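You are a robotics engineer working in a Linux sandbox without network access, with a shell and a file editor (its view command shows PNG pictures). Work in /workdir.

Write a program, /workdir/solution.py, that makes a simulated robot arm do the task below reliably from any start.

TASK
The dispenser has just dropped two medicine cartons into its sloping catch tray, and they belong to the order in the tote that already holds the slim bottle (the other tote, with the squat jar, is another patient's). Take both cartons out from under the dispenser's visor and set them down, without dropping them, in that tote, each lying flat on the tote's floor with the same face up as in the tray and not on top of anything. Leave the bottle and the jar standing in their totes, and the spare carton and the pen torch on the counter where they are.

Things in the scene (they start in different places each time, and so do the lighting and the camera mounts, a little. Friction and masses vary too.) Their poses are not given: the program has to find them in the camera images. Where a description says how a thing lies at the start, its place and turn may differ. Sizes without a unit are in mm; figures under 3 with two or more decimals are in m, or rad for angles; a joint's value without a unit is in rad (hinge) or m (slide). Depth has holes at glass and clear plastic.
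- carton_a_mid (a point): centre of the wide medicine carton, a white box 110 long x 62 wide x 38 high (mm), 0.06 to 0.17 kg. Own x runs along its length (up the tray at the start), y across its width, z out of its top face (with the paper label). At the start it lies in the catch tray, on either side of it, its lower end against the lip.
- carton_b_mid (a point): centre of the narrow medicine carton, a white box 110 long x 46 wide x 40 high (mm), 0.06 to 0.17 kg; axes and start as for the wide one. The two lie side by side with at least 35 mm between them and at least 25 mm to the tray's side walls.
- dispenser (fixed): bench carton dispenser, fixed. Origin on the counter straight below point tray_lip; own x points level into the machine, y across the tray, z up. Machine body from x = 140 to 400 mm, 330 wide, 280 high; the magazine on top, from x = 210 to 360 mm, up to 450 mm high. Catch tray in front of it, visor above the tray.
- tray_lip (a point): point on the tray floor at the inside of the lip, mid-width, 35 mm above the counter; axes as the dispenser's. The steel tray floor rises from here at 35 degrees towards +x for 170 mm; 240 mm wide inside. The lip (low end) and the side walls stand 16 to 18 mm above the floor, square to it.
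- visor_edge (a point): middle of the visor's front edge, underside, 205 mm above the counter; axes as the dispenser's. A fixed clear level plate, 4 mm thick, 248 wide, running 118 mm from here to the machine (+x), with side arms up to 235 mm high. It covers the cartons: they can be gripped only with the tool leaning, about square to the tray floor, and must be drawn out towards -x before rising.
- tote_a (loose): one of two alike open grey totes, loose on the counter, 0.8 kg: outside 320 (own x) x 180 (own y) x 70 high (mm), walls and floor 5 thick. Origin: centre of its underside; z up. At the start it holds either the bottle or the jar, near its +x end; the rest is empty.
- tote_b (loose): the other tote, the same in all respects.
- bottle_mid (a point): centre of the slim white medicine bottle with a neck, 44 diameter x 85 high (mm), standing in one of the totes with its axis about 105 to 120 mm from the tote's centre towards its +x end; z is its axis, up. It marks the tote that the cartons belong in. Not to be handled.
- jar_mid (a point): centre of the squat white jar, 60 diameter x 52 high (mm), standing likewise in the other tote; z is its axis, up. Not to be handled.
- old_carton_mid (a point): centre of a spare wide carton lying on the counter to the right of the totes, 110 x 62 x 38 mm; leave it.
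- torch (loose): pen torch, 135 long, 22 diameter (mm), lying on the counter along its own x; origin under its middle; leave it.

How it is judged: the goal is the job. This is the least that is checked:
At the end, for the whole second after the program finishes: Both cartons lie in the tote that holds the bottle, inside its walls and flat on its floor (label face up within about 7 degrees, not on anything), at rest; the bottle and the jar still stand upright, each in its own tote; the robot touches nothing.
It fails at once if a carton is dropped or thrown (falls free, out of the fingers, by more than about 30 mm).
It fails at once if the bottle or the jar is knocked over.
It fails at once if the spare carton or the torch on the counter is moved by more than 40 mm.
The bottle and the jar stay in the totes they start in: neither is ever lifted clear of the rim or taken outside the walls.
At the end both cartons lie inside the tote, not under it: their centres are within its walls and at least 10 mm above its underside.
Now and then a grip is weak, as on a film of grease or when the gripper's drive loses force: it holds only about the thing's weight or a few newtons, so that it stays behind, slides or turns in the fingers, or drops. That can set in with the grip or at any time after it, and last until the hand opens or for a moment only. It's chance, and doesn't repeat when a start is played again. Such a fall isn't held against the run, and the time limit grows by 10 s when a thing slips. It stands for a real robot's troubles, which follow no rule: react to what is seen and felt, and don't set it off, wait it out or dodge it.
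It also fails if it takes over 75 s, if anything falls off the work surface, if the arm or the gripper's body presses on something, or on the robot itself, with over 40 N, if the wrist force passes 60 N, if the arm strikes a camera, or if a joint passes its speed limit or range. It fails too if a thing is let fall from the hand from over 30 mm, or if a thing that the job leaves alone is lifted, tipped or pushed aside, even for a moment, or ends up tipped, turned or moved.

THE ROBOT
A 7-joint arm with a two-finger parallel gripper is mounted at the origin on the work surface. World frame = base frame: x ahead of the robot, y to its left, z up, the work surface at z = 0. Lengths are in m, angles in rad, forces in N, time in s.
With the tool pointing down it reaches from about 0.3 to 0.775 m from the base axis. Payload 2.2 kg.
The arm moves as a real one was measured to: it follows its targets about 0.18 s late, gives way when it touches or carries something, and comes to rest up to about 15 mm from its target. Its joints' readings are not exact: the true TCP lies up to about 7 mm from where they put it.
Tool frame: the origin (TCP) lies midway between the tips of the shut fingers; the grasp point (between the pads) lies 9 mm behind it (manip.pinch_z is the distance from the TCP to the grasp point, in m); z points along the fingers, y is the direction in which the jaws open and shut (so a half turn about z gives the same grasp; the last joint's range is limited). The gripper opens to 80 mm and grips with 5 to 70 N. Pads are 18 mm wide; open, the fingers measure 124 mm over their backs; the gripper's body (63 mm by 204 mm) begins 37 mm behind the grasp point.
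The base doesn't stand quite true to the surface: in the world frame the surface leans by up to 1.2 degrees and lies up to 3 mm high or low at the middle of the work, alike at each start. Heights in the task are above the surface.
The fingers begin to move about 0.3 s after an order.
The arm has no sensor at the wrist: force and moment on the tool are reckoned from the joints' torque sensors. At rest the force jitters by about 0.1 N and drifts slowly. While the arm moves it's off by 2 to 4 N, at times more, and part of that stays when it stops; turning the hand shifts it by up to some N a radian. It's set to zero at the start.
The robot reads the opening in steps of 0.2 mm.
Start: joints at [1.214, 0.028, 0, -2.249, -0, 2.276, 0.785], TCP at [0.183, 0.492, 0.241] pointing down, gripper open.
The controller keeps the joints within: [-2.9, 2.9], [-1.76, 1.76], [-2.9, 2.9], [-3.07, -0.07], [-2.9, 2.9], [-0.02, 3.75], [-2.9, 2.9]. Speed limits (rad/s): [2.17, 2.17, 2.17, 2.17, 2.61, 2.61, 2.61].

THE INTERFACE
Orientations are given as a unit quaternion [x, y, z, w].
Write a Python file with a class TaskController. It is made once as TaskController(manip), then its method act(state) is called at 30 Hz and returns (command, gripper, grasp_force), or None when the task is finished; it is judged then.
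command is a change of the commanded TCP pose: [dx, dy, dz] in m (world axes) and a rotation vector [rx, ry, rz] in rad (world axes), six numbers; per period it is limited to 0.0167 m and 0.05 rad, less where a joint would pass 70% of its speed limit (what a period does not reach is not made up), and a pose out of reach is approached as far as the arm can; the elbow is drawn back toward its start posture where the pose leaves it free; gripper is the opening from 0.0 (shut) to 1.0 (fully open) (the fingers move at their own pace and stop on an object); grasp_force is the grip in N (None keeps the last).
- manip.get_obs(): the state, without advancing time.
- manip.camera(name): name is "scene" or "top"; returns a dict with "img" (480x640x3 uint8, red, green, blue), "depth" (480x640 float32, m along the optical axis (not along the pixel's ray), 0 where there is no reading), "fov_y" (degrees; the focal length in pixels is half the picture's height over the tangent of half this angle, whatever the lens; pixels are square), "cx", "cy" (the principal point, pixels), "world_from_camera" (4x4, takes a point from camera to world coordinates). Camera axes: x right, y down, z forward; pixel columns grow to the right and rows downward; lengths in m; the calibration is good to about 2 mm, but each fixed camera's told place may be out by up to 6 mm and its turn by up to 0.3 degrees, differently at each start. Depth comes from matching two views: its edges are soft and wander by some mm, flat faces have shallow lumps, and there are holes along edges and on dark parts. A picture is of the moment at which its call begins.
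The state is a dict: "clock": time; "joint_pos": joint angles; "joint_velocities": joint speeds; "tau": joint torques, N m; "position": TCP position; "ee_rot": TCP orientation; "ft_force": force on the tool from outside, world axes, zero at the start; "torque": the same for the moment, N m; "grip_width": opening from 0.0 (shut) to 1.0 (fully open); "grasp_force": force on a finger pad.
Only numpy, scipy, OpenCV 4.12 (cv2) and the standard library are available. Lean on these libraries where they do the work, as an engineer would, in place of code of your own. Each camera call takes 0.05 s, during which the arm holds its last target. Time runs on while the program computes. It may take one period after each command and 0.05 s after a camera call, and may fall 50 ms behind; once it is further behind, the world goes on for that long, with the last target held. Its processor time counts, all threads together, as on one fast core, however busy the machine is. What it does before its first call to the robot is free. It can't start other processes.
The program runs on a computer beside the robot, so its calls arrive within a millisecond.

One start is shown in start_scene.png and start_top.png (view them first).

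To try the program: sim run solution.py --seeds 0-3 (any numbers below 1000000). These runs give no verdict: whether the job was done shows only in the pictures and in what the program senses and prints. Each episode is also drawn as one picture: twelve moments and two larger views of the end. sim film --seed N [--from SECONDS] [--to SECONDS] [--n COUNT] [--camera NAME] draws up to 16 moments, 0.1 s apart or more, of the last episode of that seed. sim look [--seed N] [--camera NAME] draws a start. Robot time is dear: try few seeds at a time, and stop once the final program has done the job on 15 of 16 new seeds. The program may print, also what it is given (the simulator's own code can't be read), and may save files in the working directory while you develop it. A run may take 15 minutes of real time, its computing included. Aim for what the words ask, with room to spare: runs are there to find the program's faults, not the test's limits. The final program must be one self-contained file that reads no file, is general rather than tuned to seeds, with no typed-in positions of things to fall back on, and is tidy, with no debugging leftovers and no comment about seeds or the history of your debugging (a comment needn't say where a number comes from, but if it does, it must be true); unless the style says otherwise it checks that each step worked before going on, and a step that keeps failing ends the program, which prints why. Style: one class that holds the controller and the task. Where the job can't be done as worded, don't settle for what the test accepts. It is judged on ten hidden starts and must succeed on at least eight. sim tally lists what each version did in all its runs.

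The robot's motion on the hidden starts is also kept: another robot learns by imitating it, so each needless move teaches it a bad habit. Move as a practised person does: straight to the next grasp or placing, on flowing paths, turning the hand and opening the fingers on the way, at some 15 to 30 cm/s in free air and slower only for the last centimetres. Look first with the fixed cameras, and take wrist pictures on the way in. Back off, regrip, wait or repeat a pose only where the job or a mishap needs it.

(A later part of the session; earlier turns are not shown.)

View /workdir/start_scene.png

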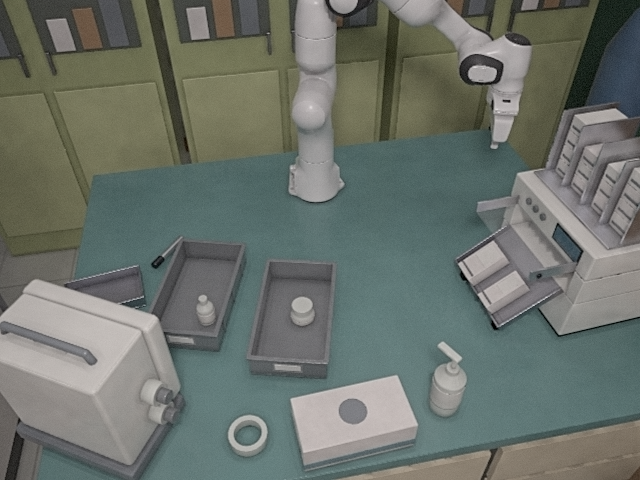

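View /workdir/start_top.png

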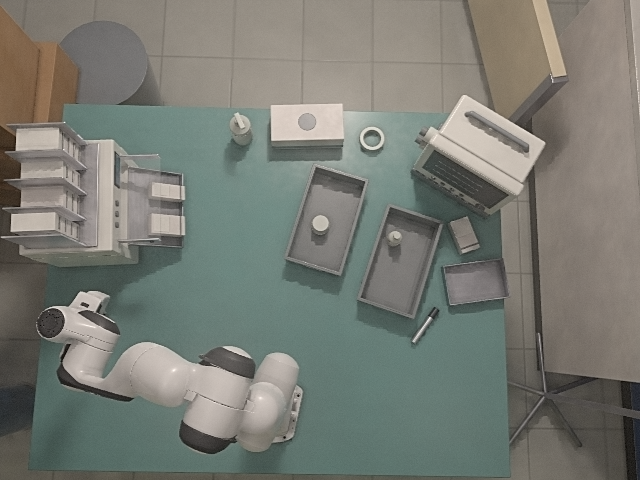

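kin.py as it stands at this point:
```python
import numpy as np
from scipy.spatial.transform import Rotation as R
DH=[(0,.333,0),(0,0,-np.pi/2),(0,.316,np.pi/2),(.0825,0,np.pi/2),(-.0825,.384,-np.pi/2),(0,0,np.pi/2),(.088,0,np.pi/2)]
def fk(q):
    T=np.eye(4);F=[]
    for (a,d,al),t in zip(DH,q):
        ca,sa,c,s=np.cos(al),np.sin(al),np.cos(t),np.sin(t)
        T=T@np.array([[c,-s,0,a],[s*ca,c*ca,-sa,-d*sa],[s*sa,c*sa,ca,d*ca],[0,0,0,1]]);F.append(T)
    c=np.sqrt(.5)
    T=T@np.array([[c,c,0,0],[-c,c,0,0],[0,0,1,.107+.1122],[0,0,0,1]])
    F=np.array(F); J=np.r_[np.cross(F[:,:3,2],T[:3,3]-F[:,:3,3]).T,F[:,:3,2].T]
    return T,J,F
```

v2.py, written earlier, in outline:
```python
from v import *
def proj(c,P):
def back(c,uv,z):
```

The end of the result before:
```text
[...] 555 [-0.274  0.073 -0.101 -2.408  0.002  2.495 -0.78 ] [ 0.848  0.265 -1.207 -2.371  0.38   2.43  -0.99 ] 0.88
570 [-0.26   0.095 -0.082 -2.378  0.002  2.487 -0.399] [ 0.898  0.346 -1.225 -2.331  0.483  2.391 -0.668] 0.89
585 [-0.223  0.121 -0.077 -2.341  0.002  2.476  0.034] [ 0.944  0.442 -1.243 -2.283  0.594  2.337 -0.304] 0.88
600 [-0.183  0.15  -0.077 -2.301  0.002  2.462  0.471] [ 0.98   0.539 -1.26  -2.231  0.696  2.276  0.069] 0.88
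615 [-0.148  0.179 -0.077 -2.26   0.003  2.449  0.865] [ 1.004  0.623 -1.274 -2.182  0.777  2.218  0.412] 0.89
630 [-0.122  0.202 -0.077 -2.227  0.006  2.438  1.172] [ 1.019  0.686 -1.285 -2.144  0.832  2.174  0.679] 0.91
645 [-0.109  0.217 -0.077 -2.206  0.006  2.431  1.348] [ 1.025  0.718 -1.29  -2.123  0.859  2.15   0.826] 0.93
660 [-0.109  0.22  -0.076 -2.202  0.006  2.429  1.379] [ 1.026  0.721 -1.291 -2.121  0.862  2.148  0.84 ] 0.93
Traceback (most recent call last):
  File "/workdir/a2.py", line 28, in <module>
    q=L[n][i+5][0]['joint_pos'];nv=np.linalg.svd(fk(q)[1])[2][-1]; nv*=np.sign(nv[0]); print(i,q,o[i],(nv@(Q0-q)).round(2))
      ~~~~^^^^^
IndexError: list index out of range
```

```bash
cd /workdir; cat > a3.py <<'E'
from kin import *
import pickle
from scipy.optimize import least_squares
np.set_printoptions(precision=3,suppress=True,linewidth=160)
Q0=np.array([1.214,0.028,0,-2.249,0,2.276,0.785])
L={n:pickle.load(open(f'data/e1_{n}.pkl','rb'))['log'] for n in('0.1921','0.1749','0.1864','0.1994')}
# null-space velocity regression
A=[];b=[];mv=[]
for n,log in L.items():
    q=np.array([l[0]['joint_pos'] for l in log]);p=np.array([l[1] for l in log]); nv=[np.linalg.svd(fk(x)[1])[2][-1] for x in q]
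    for i in range(1,len(q)): nv[i]*=np.sign(nv[i]@nv[i-1])
    nv=np.array(nv); s=np.r_[0,np.cumsum(((nv[1:]+nv[:-1])/2*np.diff(q,axis=0)).sum(1))]
    for i in range(0,len(q)-30,15):
        A.append((nv[i:i+25]*(Q0-q[i:i+25])).mean(0)); b.append((s[i+28]-s[i+3])/25)
        if n=='0.1749' or n=='0.1921' and i<300: print(i,A[-1],round(b[-1]*30,3))
A=np.array(A);b=np.array(b);w=np.linalg.lstsq(A,b,rcond=None)[0];print(w*30,(b-A@w).std()*30,b.std()*30)
E
python3 a3.py
```

```text
0 [ 0.008 -0.    -0.006 -0.     0.    -0.    -0.004] -0.008
15 [ 0.02  -0.    -0.011  0.    -0.     0.    -0.017] -0.002
30 [ 0.026 -0.    -0.014  0.    -0.     0.    -0.023] -0.009
45 [ 0.064 -0.001 -0.048  0.001 -0.01   0.002 -0.027] -0.001
60 [ 0.058 -0.004 -0.163 -0.003  0.029 -0.002  0.045] 0.139
75 [ 0.019 -0.003 -0.176 -0.017  0.16  -0.011  0.223] 0.09
90 [ 0.066  0.001 -0.089 -0.022  0.2   -0.009  0.29 ] -0.014
105 [ 0.082  0.003 -0.109 -0.022  0.199 -0.006  0.293] -0.012
120 [ 0.039  0.006 -0.252 -0.025  0.243 -0.003  0.31 ] -0.15
135 [ 0.014  0.006 -0.312 -0.03   0.319 -0.003  0.342] -0.065
150 [ 0.054  0.005 -0.254 -0.03   0.321 -0.007  0.373] -0.025
165 [ 0.147 -0.003 -0.102 -0.022  0.274 -0.017  0.431] 0.036
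180 [ 0.169 -0.008 -0.056 -0.018  0.24  -0.021  0.454] 0.037
195 [ 0.112 -0.011 -0.107 -0.019  0.235 -0.022  0.45 ] -0.01
210 [ 0.006 -0.014 -0.216 -0.022  0.224 -0.023  0.422] -0.068
225 [-0.025 -0.015 -0.253 -0.022  0.213 -0.022  0.399] -0.034
240 [-0.02  -0.019 -0.297 -0.02   0.196 -0.024  0.356] -0.119
255 [ 0.096 -0.024 -0.368 -0.01   0.105 -0.017  0.205] -0.198
270 [ 0.317 -0.017 -0.389 -0.002  0.021 -0.004  0.065] -0.258
285 [ 0.484 -0.005 -0.377 -0.     0.003 -0.     0.012] -0.256
0 [ 0.008 -0.    -0.01   0.    -0.     0.     0.002] 0.002
15 [ 0.044 -0.003 -0.053  0.    -0.005  0.     0.039] -0.039
30 [ 0.099 -0.015 -0.114  0.003 -0.03   0.001  0.145] -0.082
45 [ 0.135 -0.027 -0.142  0.006 -0.053  0.002  0.229] -0.052
60 [ 0.145 -0.028 -0.141  0.006 -0.056  0.002  0.248] -0.063
75 [ 0.148 -0.028 -0.182  0.002 -0.019 -0.     0.282] -0.243
90 [ 0.149 -0.014 -0.297 -0.002  0.024 -0.004  0.168] -0.285
105 [ 0.217 -0.01  -0.315 -0.    -0.105  0.006 -0.116] -0.271
120 [ 0.312 -0.017 -0.24  -0.001 -0.191  0.008 -0.204] -0.276
135 [ 0.371 -0.013 -0.164 -0.002 -0.196  0.011 -0.206] -0.251
150 [ 0.38  -0.006 -0.063 -0.001 -0.223  0.03  -0.213] -0.161
165 [ 0.377 -0.001  0.004 -0.001 -0.251  0.048 -0.221] -0.088
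180 [ 0.398  0.001  0.024 -0.002 -0.263  0.05  -0.237] -0.136
195 [ 0.413  0.002  0.028 -0.009 -0.318  0.046 -0.309] -0.154
210 [ 0.424  0.006  0.042 -0.016 -0.359  0.041 -0.367] -0.138
225 [ 0.46   0.011  0.068 -0.015 -0.343  0.038 -0.369] -0.141
240 [ 0.556  0.008  0.082 -0.008 -0.25   0.023 -0.29 ] -0.073
255 [ 0.617  0.004  0.087 -0.003 -0.177  0.012 -0.221] -0.018
270 [ 0.626  0.004  0.091 -0.002 -0.171  0.012 -0.215] -0.041
285 [ 0.643  0.003  0.086 -0.001 -0.153  0.015 -0.192] -0.043
300 [ 0.662  0.001  0.06   0.001 -0.109  0.016 -0.135] -0.033
315 [ 0.684  0.     0.019  0.001 -0.053  0.009 -0.066] -0.048
330 [ 0.721 -0.    -0.017  0.    -0.012  0.002 -0.016] -0.06
345 [ 0.766 -0.    -0.038 -0.     0.    -0.     0.   ] -0.056
360 [ 0.799 -0.    -0.046 -0.     0.    -0.     0.001] -0.026
375 [ 0.809 -0.    -0.046 -0.     0.    -0.     0.   ] -0.006
390 [ 0.811 -0.    -0.044 -0.     0.    -0.     0.   ] -0.01
405 [ 0.812 -0.    -0.042 -0.     0.    -0.     0.002] -0.007
420 [ 0.812 -0.    -0.041 -0.     0.    -0.     0.006] -0.012
435 [ 0.815 -0.    -0.039 -0.     0.    -0.     0.007] -0.019
450 [ 0.825 -0.    -0.036 -0.     0.    -0.     0.008] -0.039
465 [ 0.874 -0.    -0.065 -0.     0.    -0.     0.01 ] -0.066
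480 [ 0.959 -0.    -0.115  0.    -0.     0.    -0.017] -0.082
495 [ 1.015 -0.    -0.128  0.    -0.     0.    -0.076] -0.069
510 [ 1.034 -0.    -0.114  0.    -0.     0.    -0.091] -0.069
525 [ 1.048 -0.    -0.098  0.    -0.     0.    -0.092] -0.059
540 [ 1.05  -0.    -0.081  0.    -0.     0.    -0.094] -0.07
555 [ 1.044 -0.    -0.064  0.    -0.     0.    -0.094] -0.052
570 [ 1.021 -0.    -0.055  0.    -0.     0.    -0.083] -0.032
585 [ 0.988 -0.001 -0.053  0.    -0.     0.    -0.056] -0.041
600 [ 0.954 -0.001 -0.053  0.    -0.     0.    -0.015] -0.05
615 [ 0.924 -0.002 -0.053 -0.    -0.001  0.     0.033] -0.047
630 [ 0.904 -0.002 -0.053 -0.    -0.001  0.     0.072] -0.03
[-0.016  0.873  0.552  3.234  0.269 -0.118  0.109] 0.04618441369867406 0.09717297749766515
```

```bash
cd /workdir; cat > a2.py <<'E'
from kin import *
import pickle
from scipy.optimize import least_squares
np.set_printoptions(precision=3,suppress=True,linewidth=160)
Q0=np.array([1.214,0.028,0,-2.249,0,2.276,0.785]); VM=np.array([2.17]*4+[2.61]*3)*.7/30
L={n:pickle.load(open(f'data/e1_{n}.pkl','rb'))['log'] for n in('0.1921','0.1749','0.1864','0.1994')}
C={}
for n,log in L.items():
    p=np.array([log[0][0]['position']]+[l[1] for l in log]); r=R.from_quat([log[0][0]['ee_rot']]+[l[2] for l in log])
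    C[n]=(np.diff(p,axis=0),(r[1:]*r[:-1].inv()).as_matrix(),np.array([l[0]['joint_pos'] for l in log]))
def sim(n,x,N=400):
    dp,dr,m=C[n]; q=m[0].copy(); out=[]; W=x[:7]; cap=x[7]/30; lam=x[8]
    for j in range(N):
        T,J,_=fk(q); pt=T[:3,3]+dp[j]; Rt=dr[j]@T[:3,:3]
        nv=np.linalg.svd(J)[2][-1]; qn=q+nv*np.clip(nv@(W*(Q0-q))/30,-cap,cap)
        for i in range(3):
            T,J,_=fk(qn); E=Rt@T[:3,:3].T; e=np.r_[pt-T[:3,3],(E[2,1]-E[1,2])/2,(E[0,2]-E[2,0])/2,(E[1,0]-E[0,1])/2]
            qn+=J.T@np.linalg.solve(J@J.T+lam**2*np.eye(6),e)
        d=qn-q; q=q+d/max(1,np.max(abs(d)/VM)); out.append(q)
    return np.array(out)
def res(x): return np.concatenate([(sim(n,x)-C[n][2][5:405])[::4].ravel() for n in L])
s=least_squares(res,[0,0,1,0,.3,0,0,.27,.02],diff_step=None,x_scale=[1]*7+[.2,.02],max_nfev=15,loss='soft_l1',f_scale=.03)
print(s.x,np.sqrt((s.fun.reshape(4,-1)**2).mean(1)))
for n in ('0.1921','0.1994','0.1749'):
  o=sim(n,s.x)
  for i in range(0,400,30): print(i,C[n][2][i+5],o[i]-C[n][2][i+5])
E
time python3 a2.py
```

```bash
cd /workdir; cat > v3.py <<'E'
from v2 import *
from kin import *
import glob
E=[pickle.load(open(f'data/e1_{n}.pkl','rb'))['shots'] for n in('0.1921','0.1749','0.1864','0.1994')]
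def crop(c,st,half,S):
    Rm=R.from_quat(st['ee_rot']).as_matrix(); uv=proj(c,st['position']-Rm[:,2]*.06); k=S/(2*half)
    M=np.array([[k,0,S/2-uv[0]*k],[0,k,S/2-uv[1]*k]])
    return cv2.warpAffine(c['img'][...,::-1],M,(S,S),flags=cv2.INTER_CUBIC),M
if __name__=='__main__':
  for nm,half in(('top',55),('scene',65)):
    cv2.imwrite(f'pics/h_{nm}.png',np.vstack([np.hstack([crop(e[i][nm],e[i]['st'],half,390)[0] for i in(0,2,3,4,7)]) for e in E]))
E
python3 v3.py
```

View /workdir/pics/h_top.png

View /workdir/pics/h_scene.png

```text
[-0.023 -0.486  1.776  0.163 -0.274 -0.118  0.739  0.167  0.015] [0.041 0.061 0.044 0.082]
0 [ 1.214  0.027 -0.    -2.248  0.     2.276  0.786] [-0.    -0.002  0.    -0.002  0.     0.001  0.002]
30 [ 1.183 -0.11  -0.017 -2.477 -0.     2.348  1.057] [-0.015 -0.028  0.016 -0.033 -0.     0.023  0.015]
60 [ 1.055 -0.156 -0.123 -2.681 -0.083  2.743  0.944] [-0.043 -0.046  0.019 -0.065 -0.001  0.061 -0.057]
90 [ 1.818 -0.141 -1.139 -2.812  0.257  3.259  0.31 ] [ 0.034 -0.036 -0.013 -0.012  0.088  0.021 -0.1  ]
120 [ 2.297 -0.141 -1.586 -2.786  0.257  3.299  0.31 ] [ 0.091 -0.008 -0.066  0.019  0.038  0.011 -0.015]
150 [ 2.876 -0.141 -2.069 -2.711  0.437  3.312  0.234] [ 0.054 -0.034 -0.044  0.023  0.035  0.017 -0.047]
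180 [ 2.582 -0.245 -2.065 -2.612  0.319  3.222  0.058] [ 0.014 -0.042 -0.011  0.025  0.012 -0.002 -0.05 ]
210 [ 2.062 -0.246 -1.537 -2.7    0.303  3.195  0.058] [-0.103  0.013  0.099 -0.033 -0.022  0.     0.03 ]
240 [ 1.531 -0.246 -1.007 -2.799  0.277  3.164  0.102] [-0.008 -0.005  0.027 -0.007  0.063  0.001 -0.034]
270 [ 0.819 -0.234 -0.613 -2.757  0.081  2.788  0.451] [-0.083  0.038  0.08   0.035 -0.01  -0.039  0.054]
300 [ 0.444 -0.035 -0.506 -2.498  0.02   2.406  0.701] [ 0.006  0.022  0.001  0.025 -0.018 -0.023  0.034]
330 [ 0.301 -0.028 -0.352 -2.492  0.003  2.401  0.661] [ 0.033  0.016 -0.034  0.02  -0.012 -0.018 -0.04 ]
360 [ 0.208 -0.028 -0.247 -2.492 -0.066  2.401  0.071] [ 0.018  0.009 -0.019  0.007 -0.014  0.003 -0.048]
390 [ 0.125 -0.028 -0.184 -2.492 -0.074  2.401 -0.027] [-0.031  0.01   0.02   0.007 -0.012  0.009 -0.044]
0 [ 1.214  0.027  0.    -2.248  0.     2.276  0.785] [-0.    -0.001 -0.    -0.001  0.     0.    -0.   ]
30 [ 1.14  -0.238 -0.085 -2.571 -0.028  2.302  0.527] [-0.014 -0.087 -0.003 -0.089 -0.011  0.035 -0.057]
60 [ 0.867 -0.742 -0.314 -2.976 -0.279  2.217  0.028] [-0.031 -0.082 -0.009 -0.05  -0.015 -0.01  -0.061]
90 [ 0.814 -0.823 -0.359 -3.018 -0.329  2.189 -0.055] [-0.026 -0.046  0.005 -0.028 -0.    -0.006 -0.043]
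120 [ 1.179 -0.428 -0.974 -2.766  0.078  2.577 -0.638] [ 0.055  0.116 -0.031  0.072  0.143  0.006 -0.149]
150 [ 1.971 -0.349 -1.783 -2.466  0.354  2.58  -0.981] [ 0.021  0.064 -0.012 -0.     0.136 -0.042 -0.088]
180 [ 2.168 -0.442 -1.806 -2.57   0.298  2.807 -0.837] [ 0.038  0.029  0.002 -0.033  0.143  0.031 -0.072]
210 [ 2.258 -0.463 -1.868 -2.58   0.273  2.87  -0.795] [ 0.015 -0.01  -0.003  0.003  0.032 -0.001 -0.005]
240 [ 2.498 -0.631 -2.137 -2.235  0.041  2.723 -0.664] [ 0.012  0.001 -0.006 -0.     0.021 -0.011  0.004]
270 [ 1.939 -0.579 -1.747 -2.394  0.     2.57  -0.684] [-0.118  0.052  0.105 -0.08   0.044 -0.004 -0.043]
300 [ 1.854 -0.528 -1.678 -2.438  0.058  2.556 -0.721] [-0.083 -0.055  0.063 -0.05  -0.131  0.005  0.097]
330 [ 1.569 -0.287 -1.442 -2.541  0.244  2.607 -0.435] [-0.059 -0.112  0.022 -0.056 -0.301  0.024  0.288]
360 [ 0.897 -0.131 -0.859 -2.601  0.055  2.574  0.396] [ 0.099 -0.065 -0.122 -0.024 -0.158 -0.039  0.166]
390 [ 0.564 -0.101 -0.577 -2.594 -0.053  2.482  0.806] [ 0.224 -0.036 -0.237  0.003 -0.091 -0.05   0.078]
0 [ 1.214  0.027  0.    -2.248  0.     2.276  0.785] [-0.    -0.001 -0.    -0.001  0.     0.    -0.001]
30 [ 1.107 -0.254 -0.131 -2.602 -0.051  2.318  0.317] [-0.015 -0.081 -0.006 -0.083 -0.012  0.033 -0.071]
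60 [ 0.975 -0.47  -0.226 -2.811 -0.142  2.324 -0.032] [ 0.    -0.039 -0.011 -0.033 -0.018  0.016 -0.023]
90 [ 0.967 -0.334 -0.369 -2.751  0.09   2.53  -0.366] [ 0.073  0.077 -0.082  0.055  0.048  0.021 -0.083]
120 [ 0.792  0.27  -0.395 -2.193  0.992  2.333 -1.247] [ 0.074  0.048 -0.089  0.043  0.077 -0.057 -0.066]
150 [ 0.628  0.289 -0.174 -2.174  1.004  2.376 -1.252] [ 0.169  0.016 -0.155 -0.015  0.088 -0.006 -0.049]
180 [ 0.628  0.336  0.023 -2.218  1.125  2.56  -1.252] [ 0.142 -0.003 -0.144 -0.01   0.076 -0.027 -0.052]
210 [ 0.503  0.545  0.041 -1.885  0.933  2.466 -1.144] [ 0.102  0.033 -0.117  0.052  0.057 -0.064 -0.005]
240 [ 0.385  0.496  0.12  -1.928  0.88   2.453 -1.119] [ 0.087 -0.081 -0.109 -0.079  0.052 -0.047 -0.053]
270 [ 0.282  0.265  0.13  -2.143  0.868  2.377 -1.156] [ 0.079 -0.023 -0.086 -0.024  0.02  -0.017 -0.041]
300 [ 0.257  0.195  0.111 -2.256  0.849  2.466 -0.966] [ 0.08  -0.048 -0.084 -0.051 -0.005  0.011  0.044]
330 [ 0.224  0.039 -0.005 -2.481  0.504  2.611 -0.14 ] [ 0.037 -0.045 -0.043 -0.047 -0.04   0.018  0.084]
360 [ 0.097 -0.009 -0.064 -2.537  0.07   2.553  0.648] [-0.017 -0.033  0.008 -0.024 -0.031 -0.013  0.053]
390 [ 0.066 -0.01  -0.065 -2.537  0.018  2.528  0.765] [-0.048 -0.029  0.048 -0.017 -0.02  -0.012  0.022]

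real	1m6.109s
user	1m7.636s
sys	0m0.138s
```

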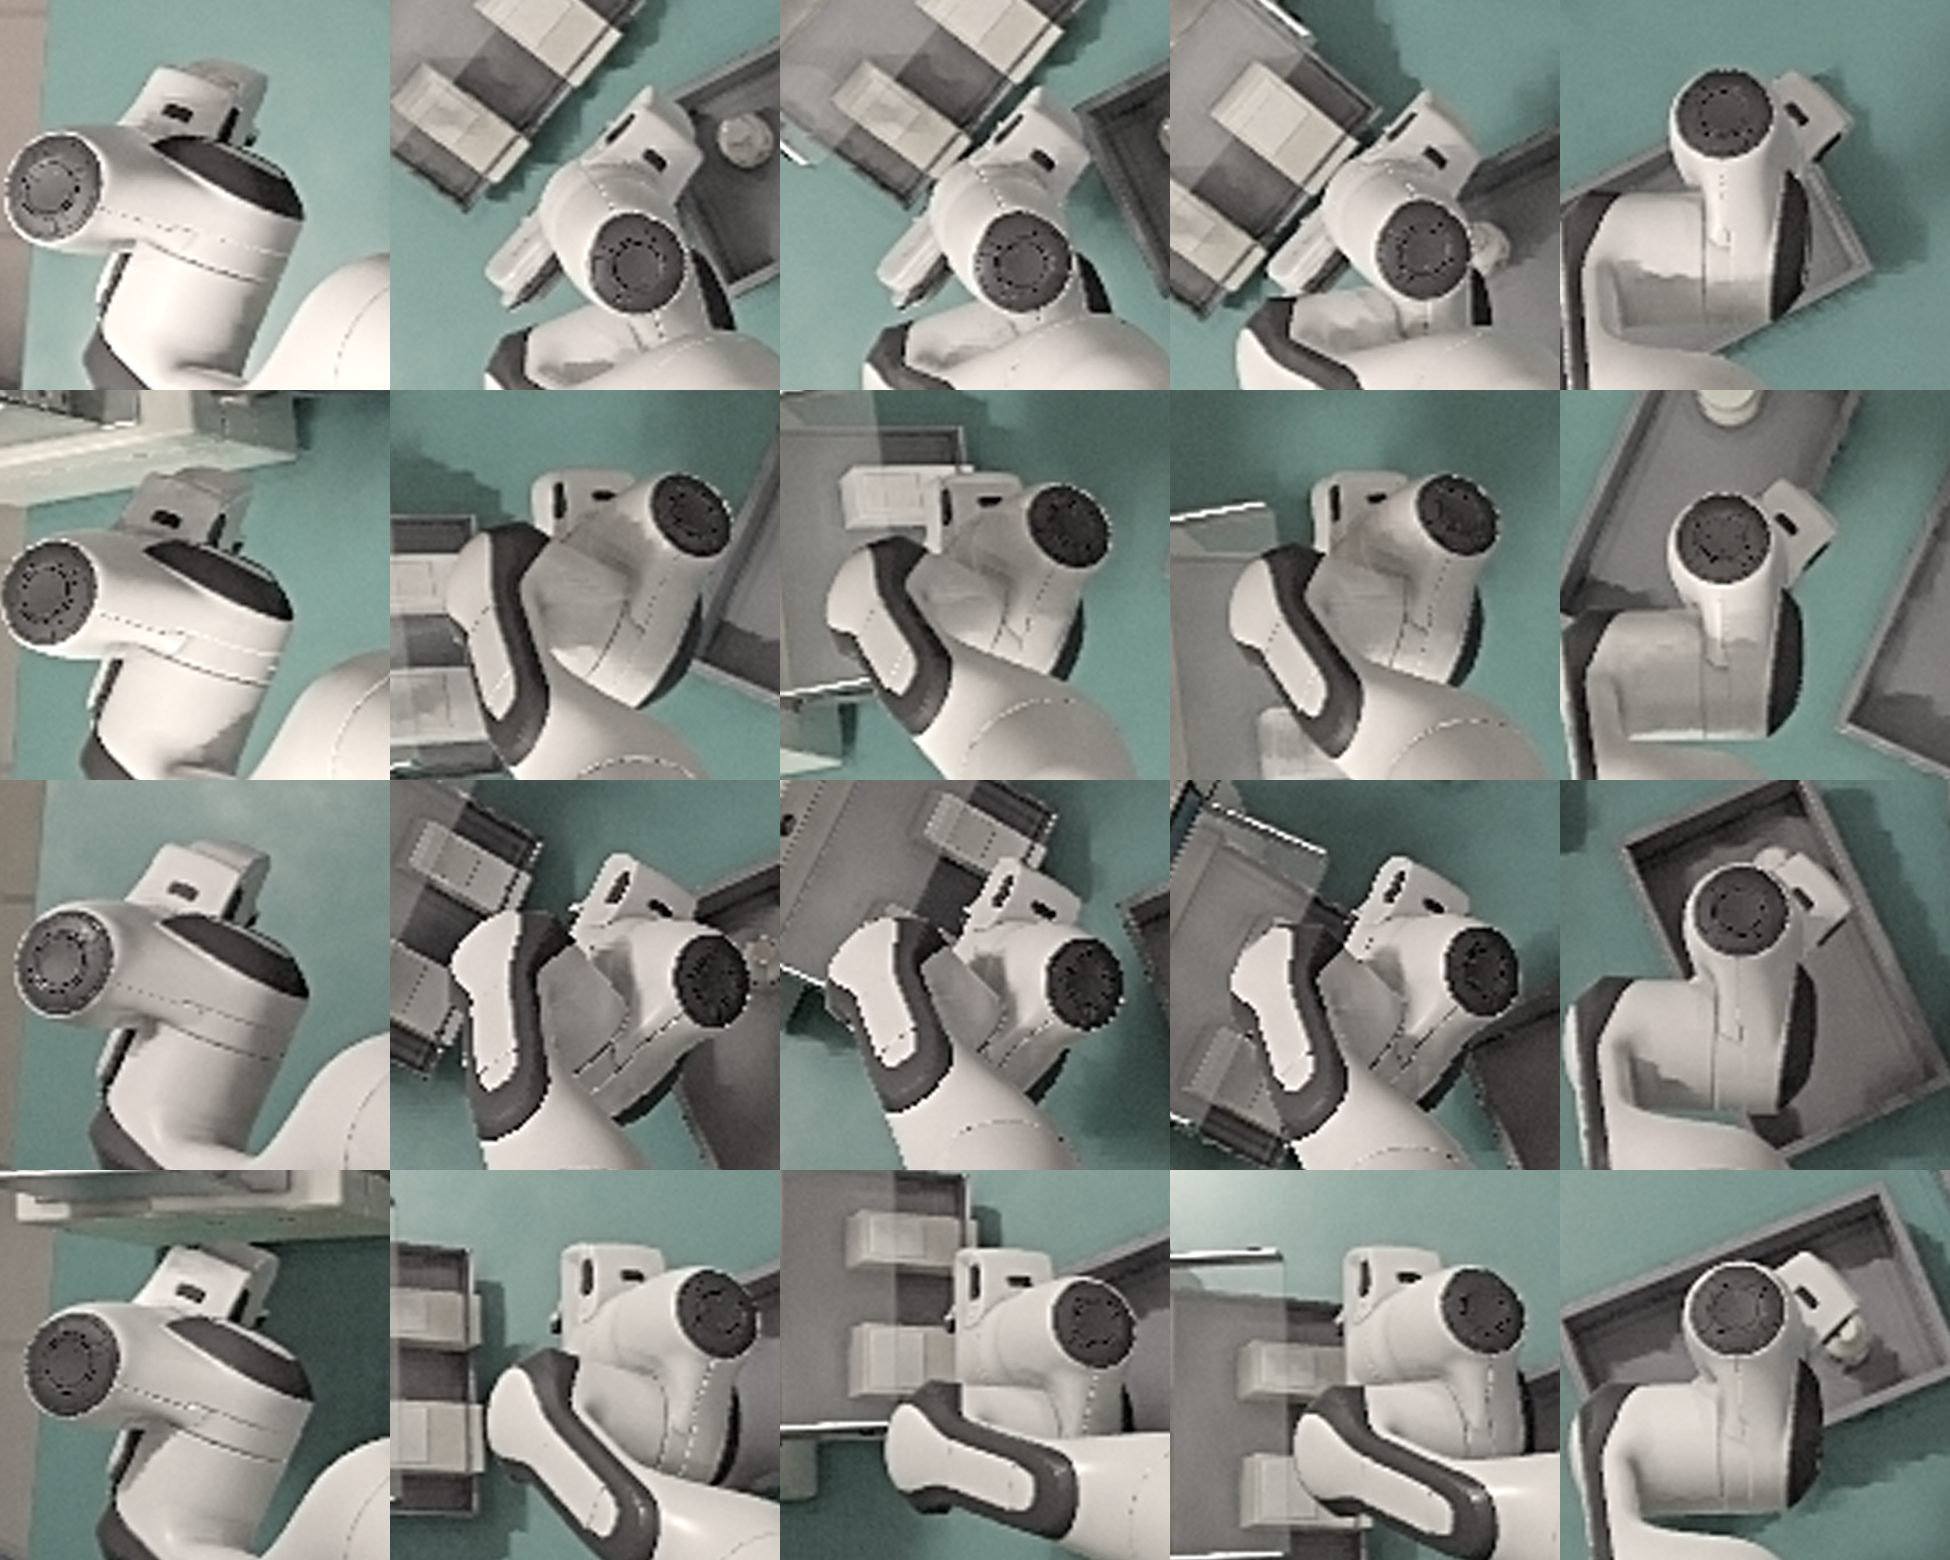

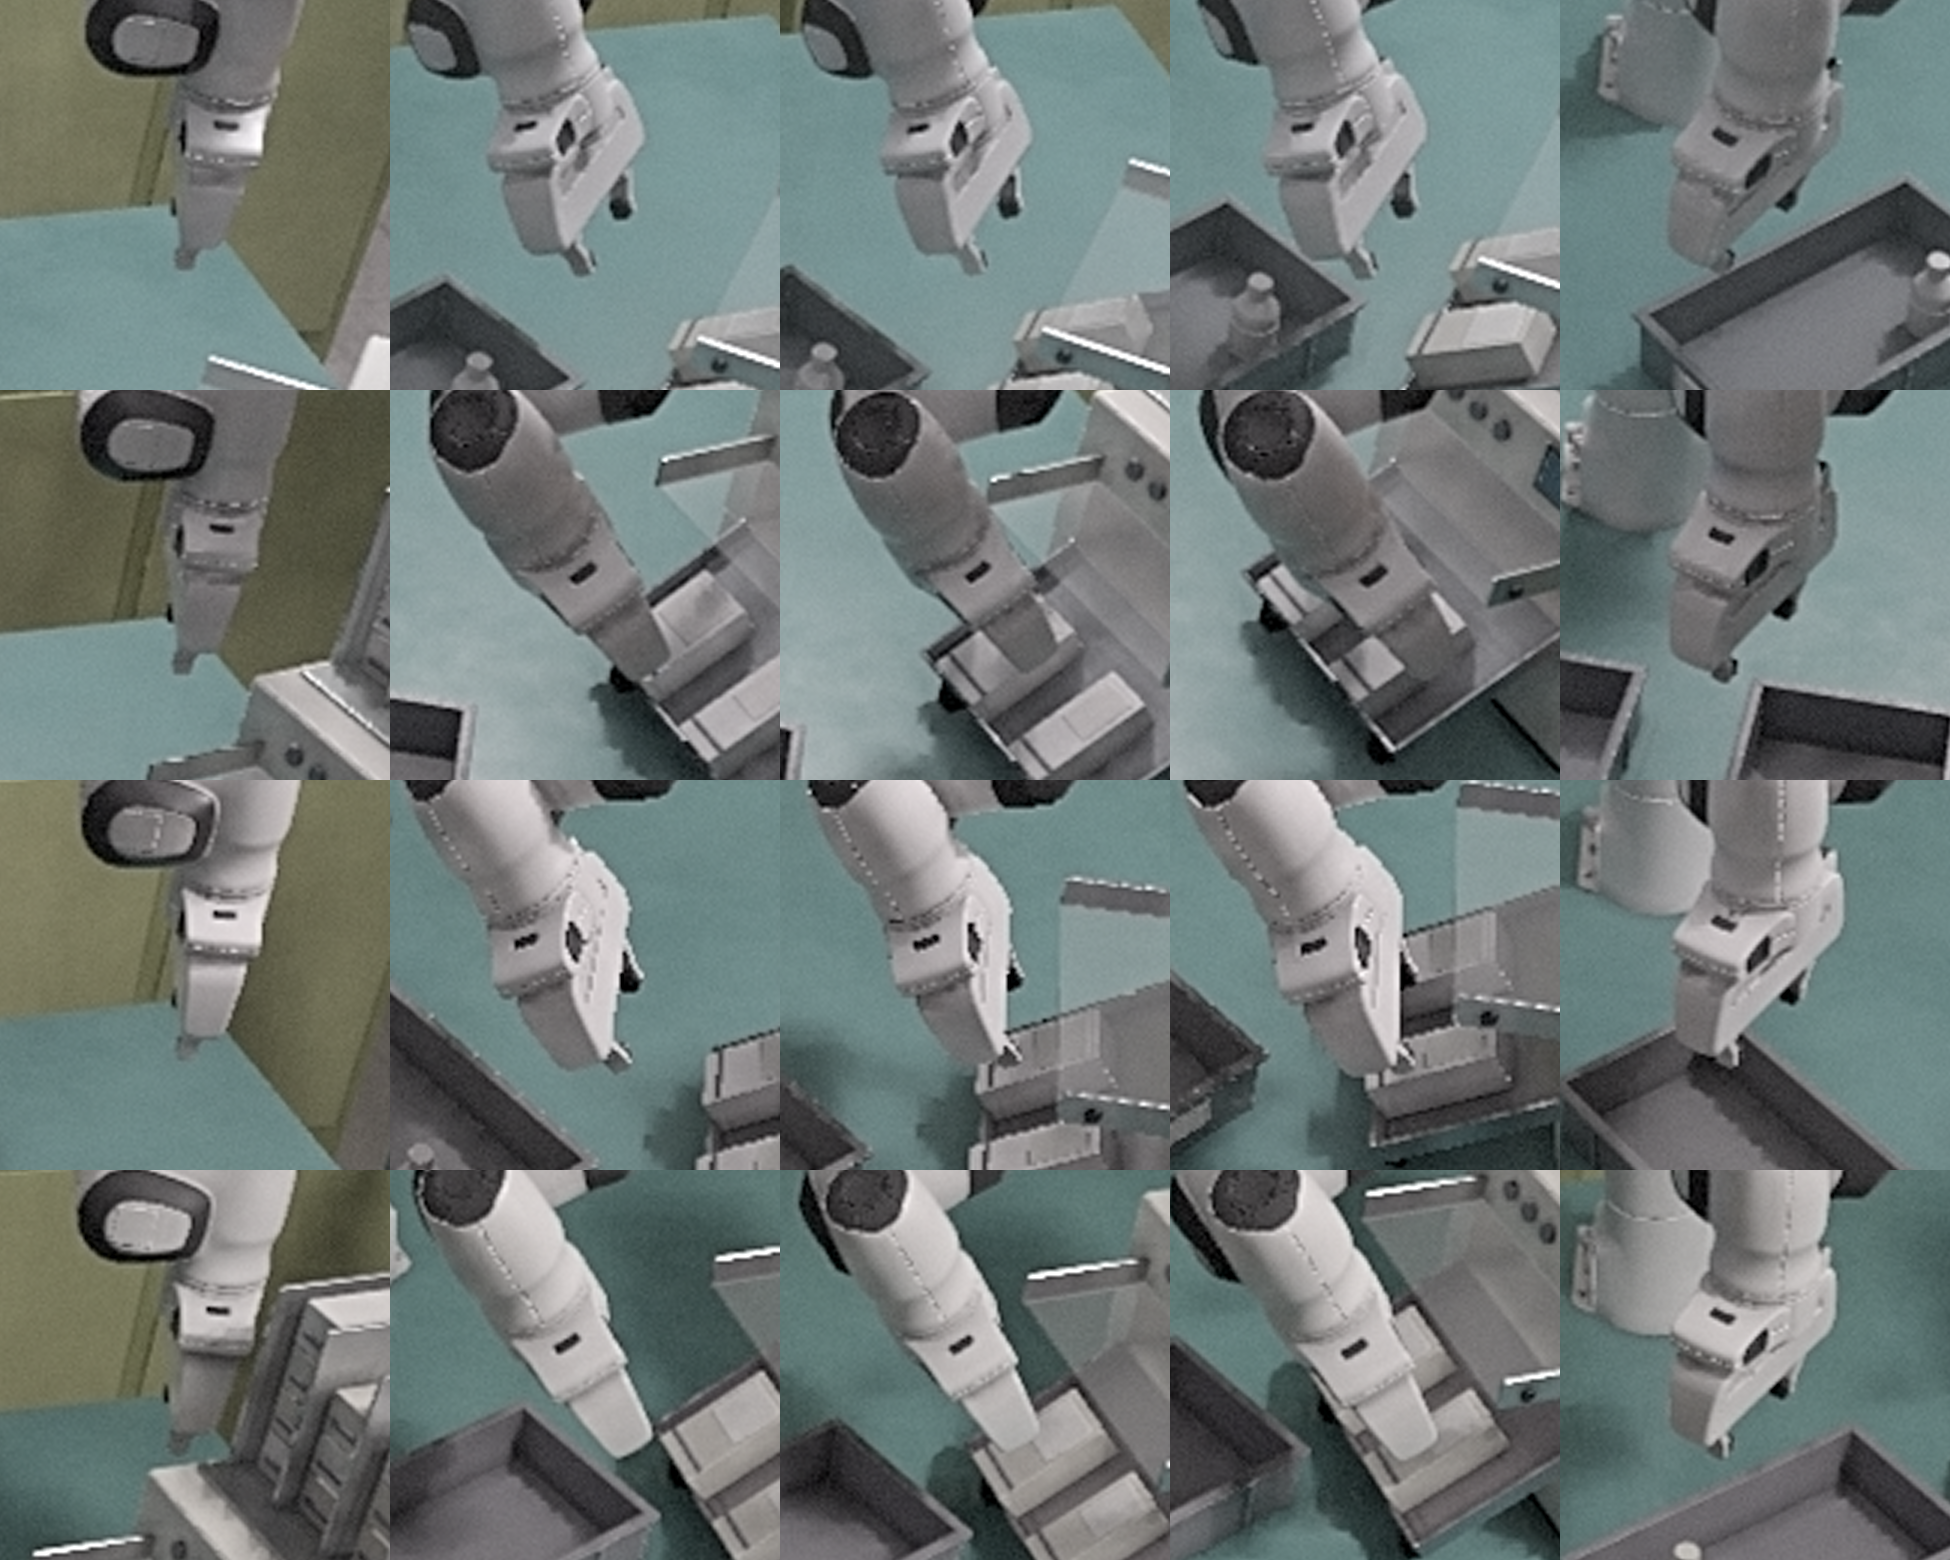

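```bash
cd /workdir; cat > v4.py <<'E'
from v2 import *
def plane(c):
    P,ok=cloud(c); m=ok&(abs(P[...,2])<0.03)&(P[...,0]>0.1)&(P[...,0]<0.8)&(abs(P[...,1])<0.5); Q=P[m][::5]
    for k in range(5):
        A=np.c_[Q[:,:2],np.ones(len(Q))]; co=np.linalg.lstsq(A,Q[:,2],rcond=None)[0]; r=Q[:,2]-A@co; Q=Q[abs(r)<2.5*r.std()]
    return co
def totes(d):
    c=d['top'];P,ok=cloud(c);co=plane(c);h=P[...,2]-P[...,:2]@co[:2]-co[2]
    low=(ok&(cv2.medianBlur(h.astype(np.float32),5)<.024)).astype(np.uint8)
    low=cv2.morphologyEx(low,cv2.MORPH_OPEN,np.ones((3,3)))
    n,l,st,_=cv2.connectedComponentsWithStats(low,connectivity=4);out=[]
    for k in range(1,n):
        if st[k,4]<2000: continue
        v,u=np.nonzero(l==k); r=cv2.minAreaRect(back(c,np.c_[u,v],.06)[:,:2].astype(np.float32)); out.append((abs(max(r[1])-.29)+abs(min(r[1])-.15),r))
    out=sorted(out)[:2];print(out)
    return [(np.array(r[0]),np.radians(r[2])+(0 if r[1][0]>r[1][1] else np.pi/2)) for e,r in out]
if __name__=='__main__':
  ims=[]
  for d in D:
    o,a=totes(d)[0]; x=np.array([np.cos(a),np.sin(a),0]);y=np.array([-x[1],x[0],0])
    X,Y=np.mgrid[200:-200:-.6,140:-140:-.6]/1000
    P=np.r_[o,.07]+X[...,None]*x+Y[...,None]*y
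    ims.append(np.vstack([cv2.remap(d[nm]['img'][...,::-1],proj(d[nm],P).astype(np.float32),None,cv2.INTER_CUBIC) for nm in('top','scene')]))
  cv2.imwrite('pics/a.png',cv2.convertScaleAbs(np.hstack([ims[i] for i in(0,1,4,6)]),alpha=1.5))
E
python3 v4.py
```

View /workdir/pics/a.png

```text
[(0.03130694985389712, ((0.42680227756500244, 0.07604740560054779), (0.16029158234596252, 0.31101536750793457), 27.589733123779297)), (0.03181579470634463, ((0.5140053629875183, -0.3563767373561859), (0.3075464069843292, 0.16426938772201538), 23.12949562072754))]
[(0.022679252028465297, ((0.5682790875434875, 0.056071698665618896), (0.1624072641134262, 0.30027198791503906), 66.10985565185547)), (0.02716043353080752, ((0.4570956230163574, -0.20944343507289886), (0.170242041349411, 0.2969183921813965), 65.47882843017578))]
[(0.026225489974021937, ((0.5521801710128784, -0.268552303314209), (0.3021821081638336, 0.1640433818101883), 4.2020440101623535)), (0.03705289721488955, ((0.4970722198486328, -0.010676071047782898), (0.30815839767456055, 0.16889449954032898), 24.065813064575195))]
[(0.020122480988502528, ((0.6017526388168335, -0.27207285165786743), (0.3002099394798279, 0.15991254150867462), 26.027284622192383)), (0.033786830902099635, ((0.47738105058670044, 0.01350337266921997), (0.1657608151435852, 0.3080260157585144), 22.886171340942383))]
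[(0.020109531879425074, ((0.4804319739341736, -0.2777283787727356), (0.2947086989879608, 0.16540083289146423), 20.162019729614258)), (0.027750430107116725, ((0.5601827502250671, 0.04625634849071503), (0.16066595911979675, 0.30708447098731995), 23.167064666748047))]
[(0.020019111633300807, ((0.5826263427734375, -0.3040063977241516), (0.29765254259109497, 0.1623665690422058), 1.4428701400756836)), (0.02993881464004519, ((0.5341665744781494, -0.09081315994262695), (0.3010992705821991, 0.16883954405784607), 4.451641082763672))]
[(0.026095745563507106, ((0.4622010588645935, -0.2824038863182068), (0.16668111085891724, 0.29941463470458984), 21.40526008605957)), (0.028373298645019557, ((0.5201382040977478, 0.013278044760227203), (0.16568511724472046, 0.3026881814002991), 77.02753448486328))]
[(0.024392572641372706, ((0.44037383794784546, -0.03171346336603165), (0.29895710945129395, 0.16543546319007874), 1.5235350131988525)), (0.02785846352577212, ((0.4677354693412781, -0.2695843577384949), (0.302800714969635, 0.16505774855613708), 1.8699760437011719))]
```

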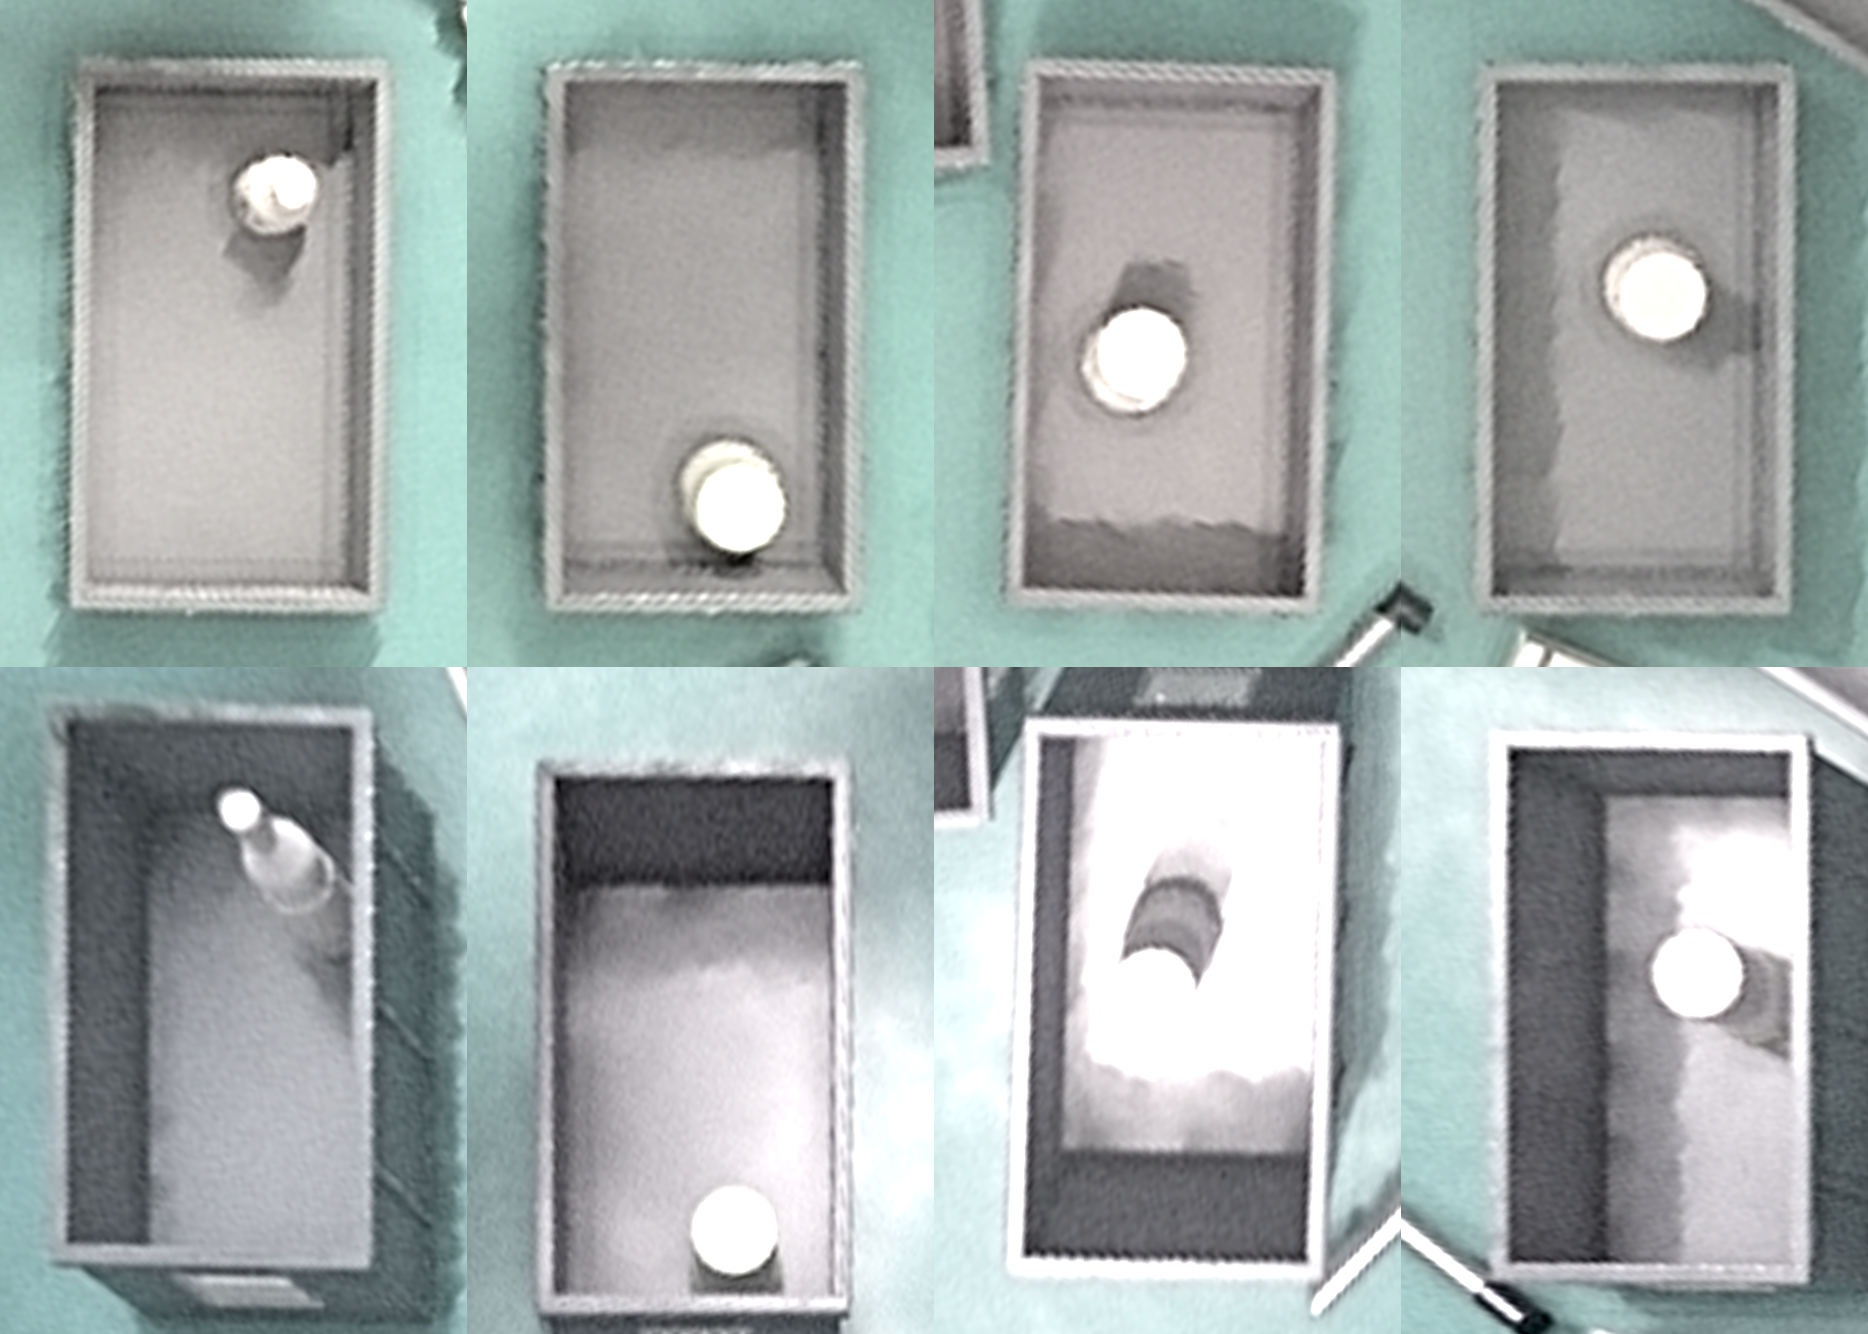

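```bash
cd /workdir; cat > a4.py <<'E'
exec(open('a2.py').read().split('def res')[0])
def act(qc,q0,x):
    d=x[:7];T=x[7:14];tau=x[14]; N=len(qc); t=np.arange(N*3)/90
    u=np.array([np.interp(t-tau,np.arange(N)/30,qc[:,j],left=q0[j]) for j in range(7)]).T
    q=q0.copy();o=[]
    for i in range(N*3):
        if i%3==0:o.append(q)
        e=u[i]-q; q=q+np.sign(e)*np.maximum(abs(e)-d,0)*(1-np.exp(-1/90/T))
    return np.array(o)
for k in (.5,.6,.7):
  for lam in (.01,.03):
    W=np.r_[0,[k]*5,0,10,lam]
    print(k,lam,[np.sqrt(((sim(n,W)-C[n][2][5:405])**2).mean()).round(3) for n in L])
W=np.r_[0,[.6]*5,0,10,.01]
QC={n:sim(n,W,560) for n in ('0.1749','0.1864')}
s=least_squares(lambda x:np.concatenate([(act(QC[n],C[n][2][0],x)-C[n][2][:560]).ravel() for n in QC]),[.01]*7+[.1]*7+[.05],bounds=(1e-4,1),loss='soft_l1',f_scale=.005)
print(s.x,s.fun.reshape(-1,7).std(0))
E
python3 a4.py
```

```text
0.5 0.01 [np.float64(0.042), np.float64(0.04), np.float64(0.042), np.float64(0.725)]
0.5 0.03 [np.float64(0.042), np.float64(0.04), np.float64(0.042), np.float64(0.725)]
0.6 0.01 [np.float64(0.037), np.float64(0.037), np.float64(0.035), np.float64(0.748)]
0.6 0.03 [np.float64(0.038), np.float64(0.037), np.float64(0.035), np.float64(0.748)]
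0.7 0.01 [np.float64(0.037), np.float64(0.042), np.float64(0.038), np.float64(0.766)]
0.7 0.03 [np.float64(0.039), np.float64(0.042), np.float64(0.038), np.float64(0.766)]
[0.005 0.027 0.005 0.025 0.013 0.015 0.031 0.076 0.145 0.085 0.154 0.107 0.098 0.108 0.109] [0.012 0.008 0.011 0.005 0.009 0.008 0.008]
```

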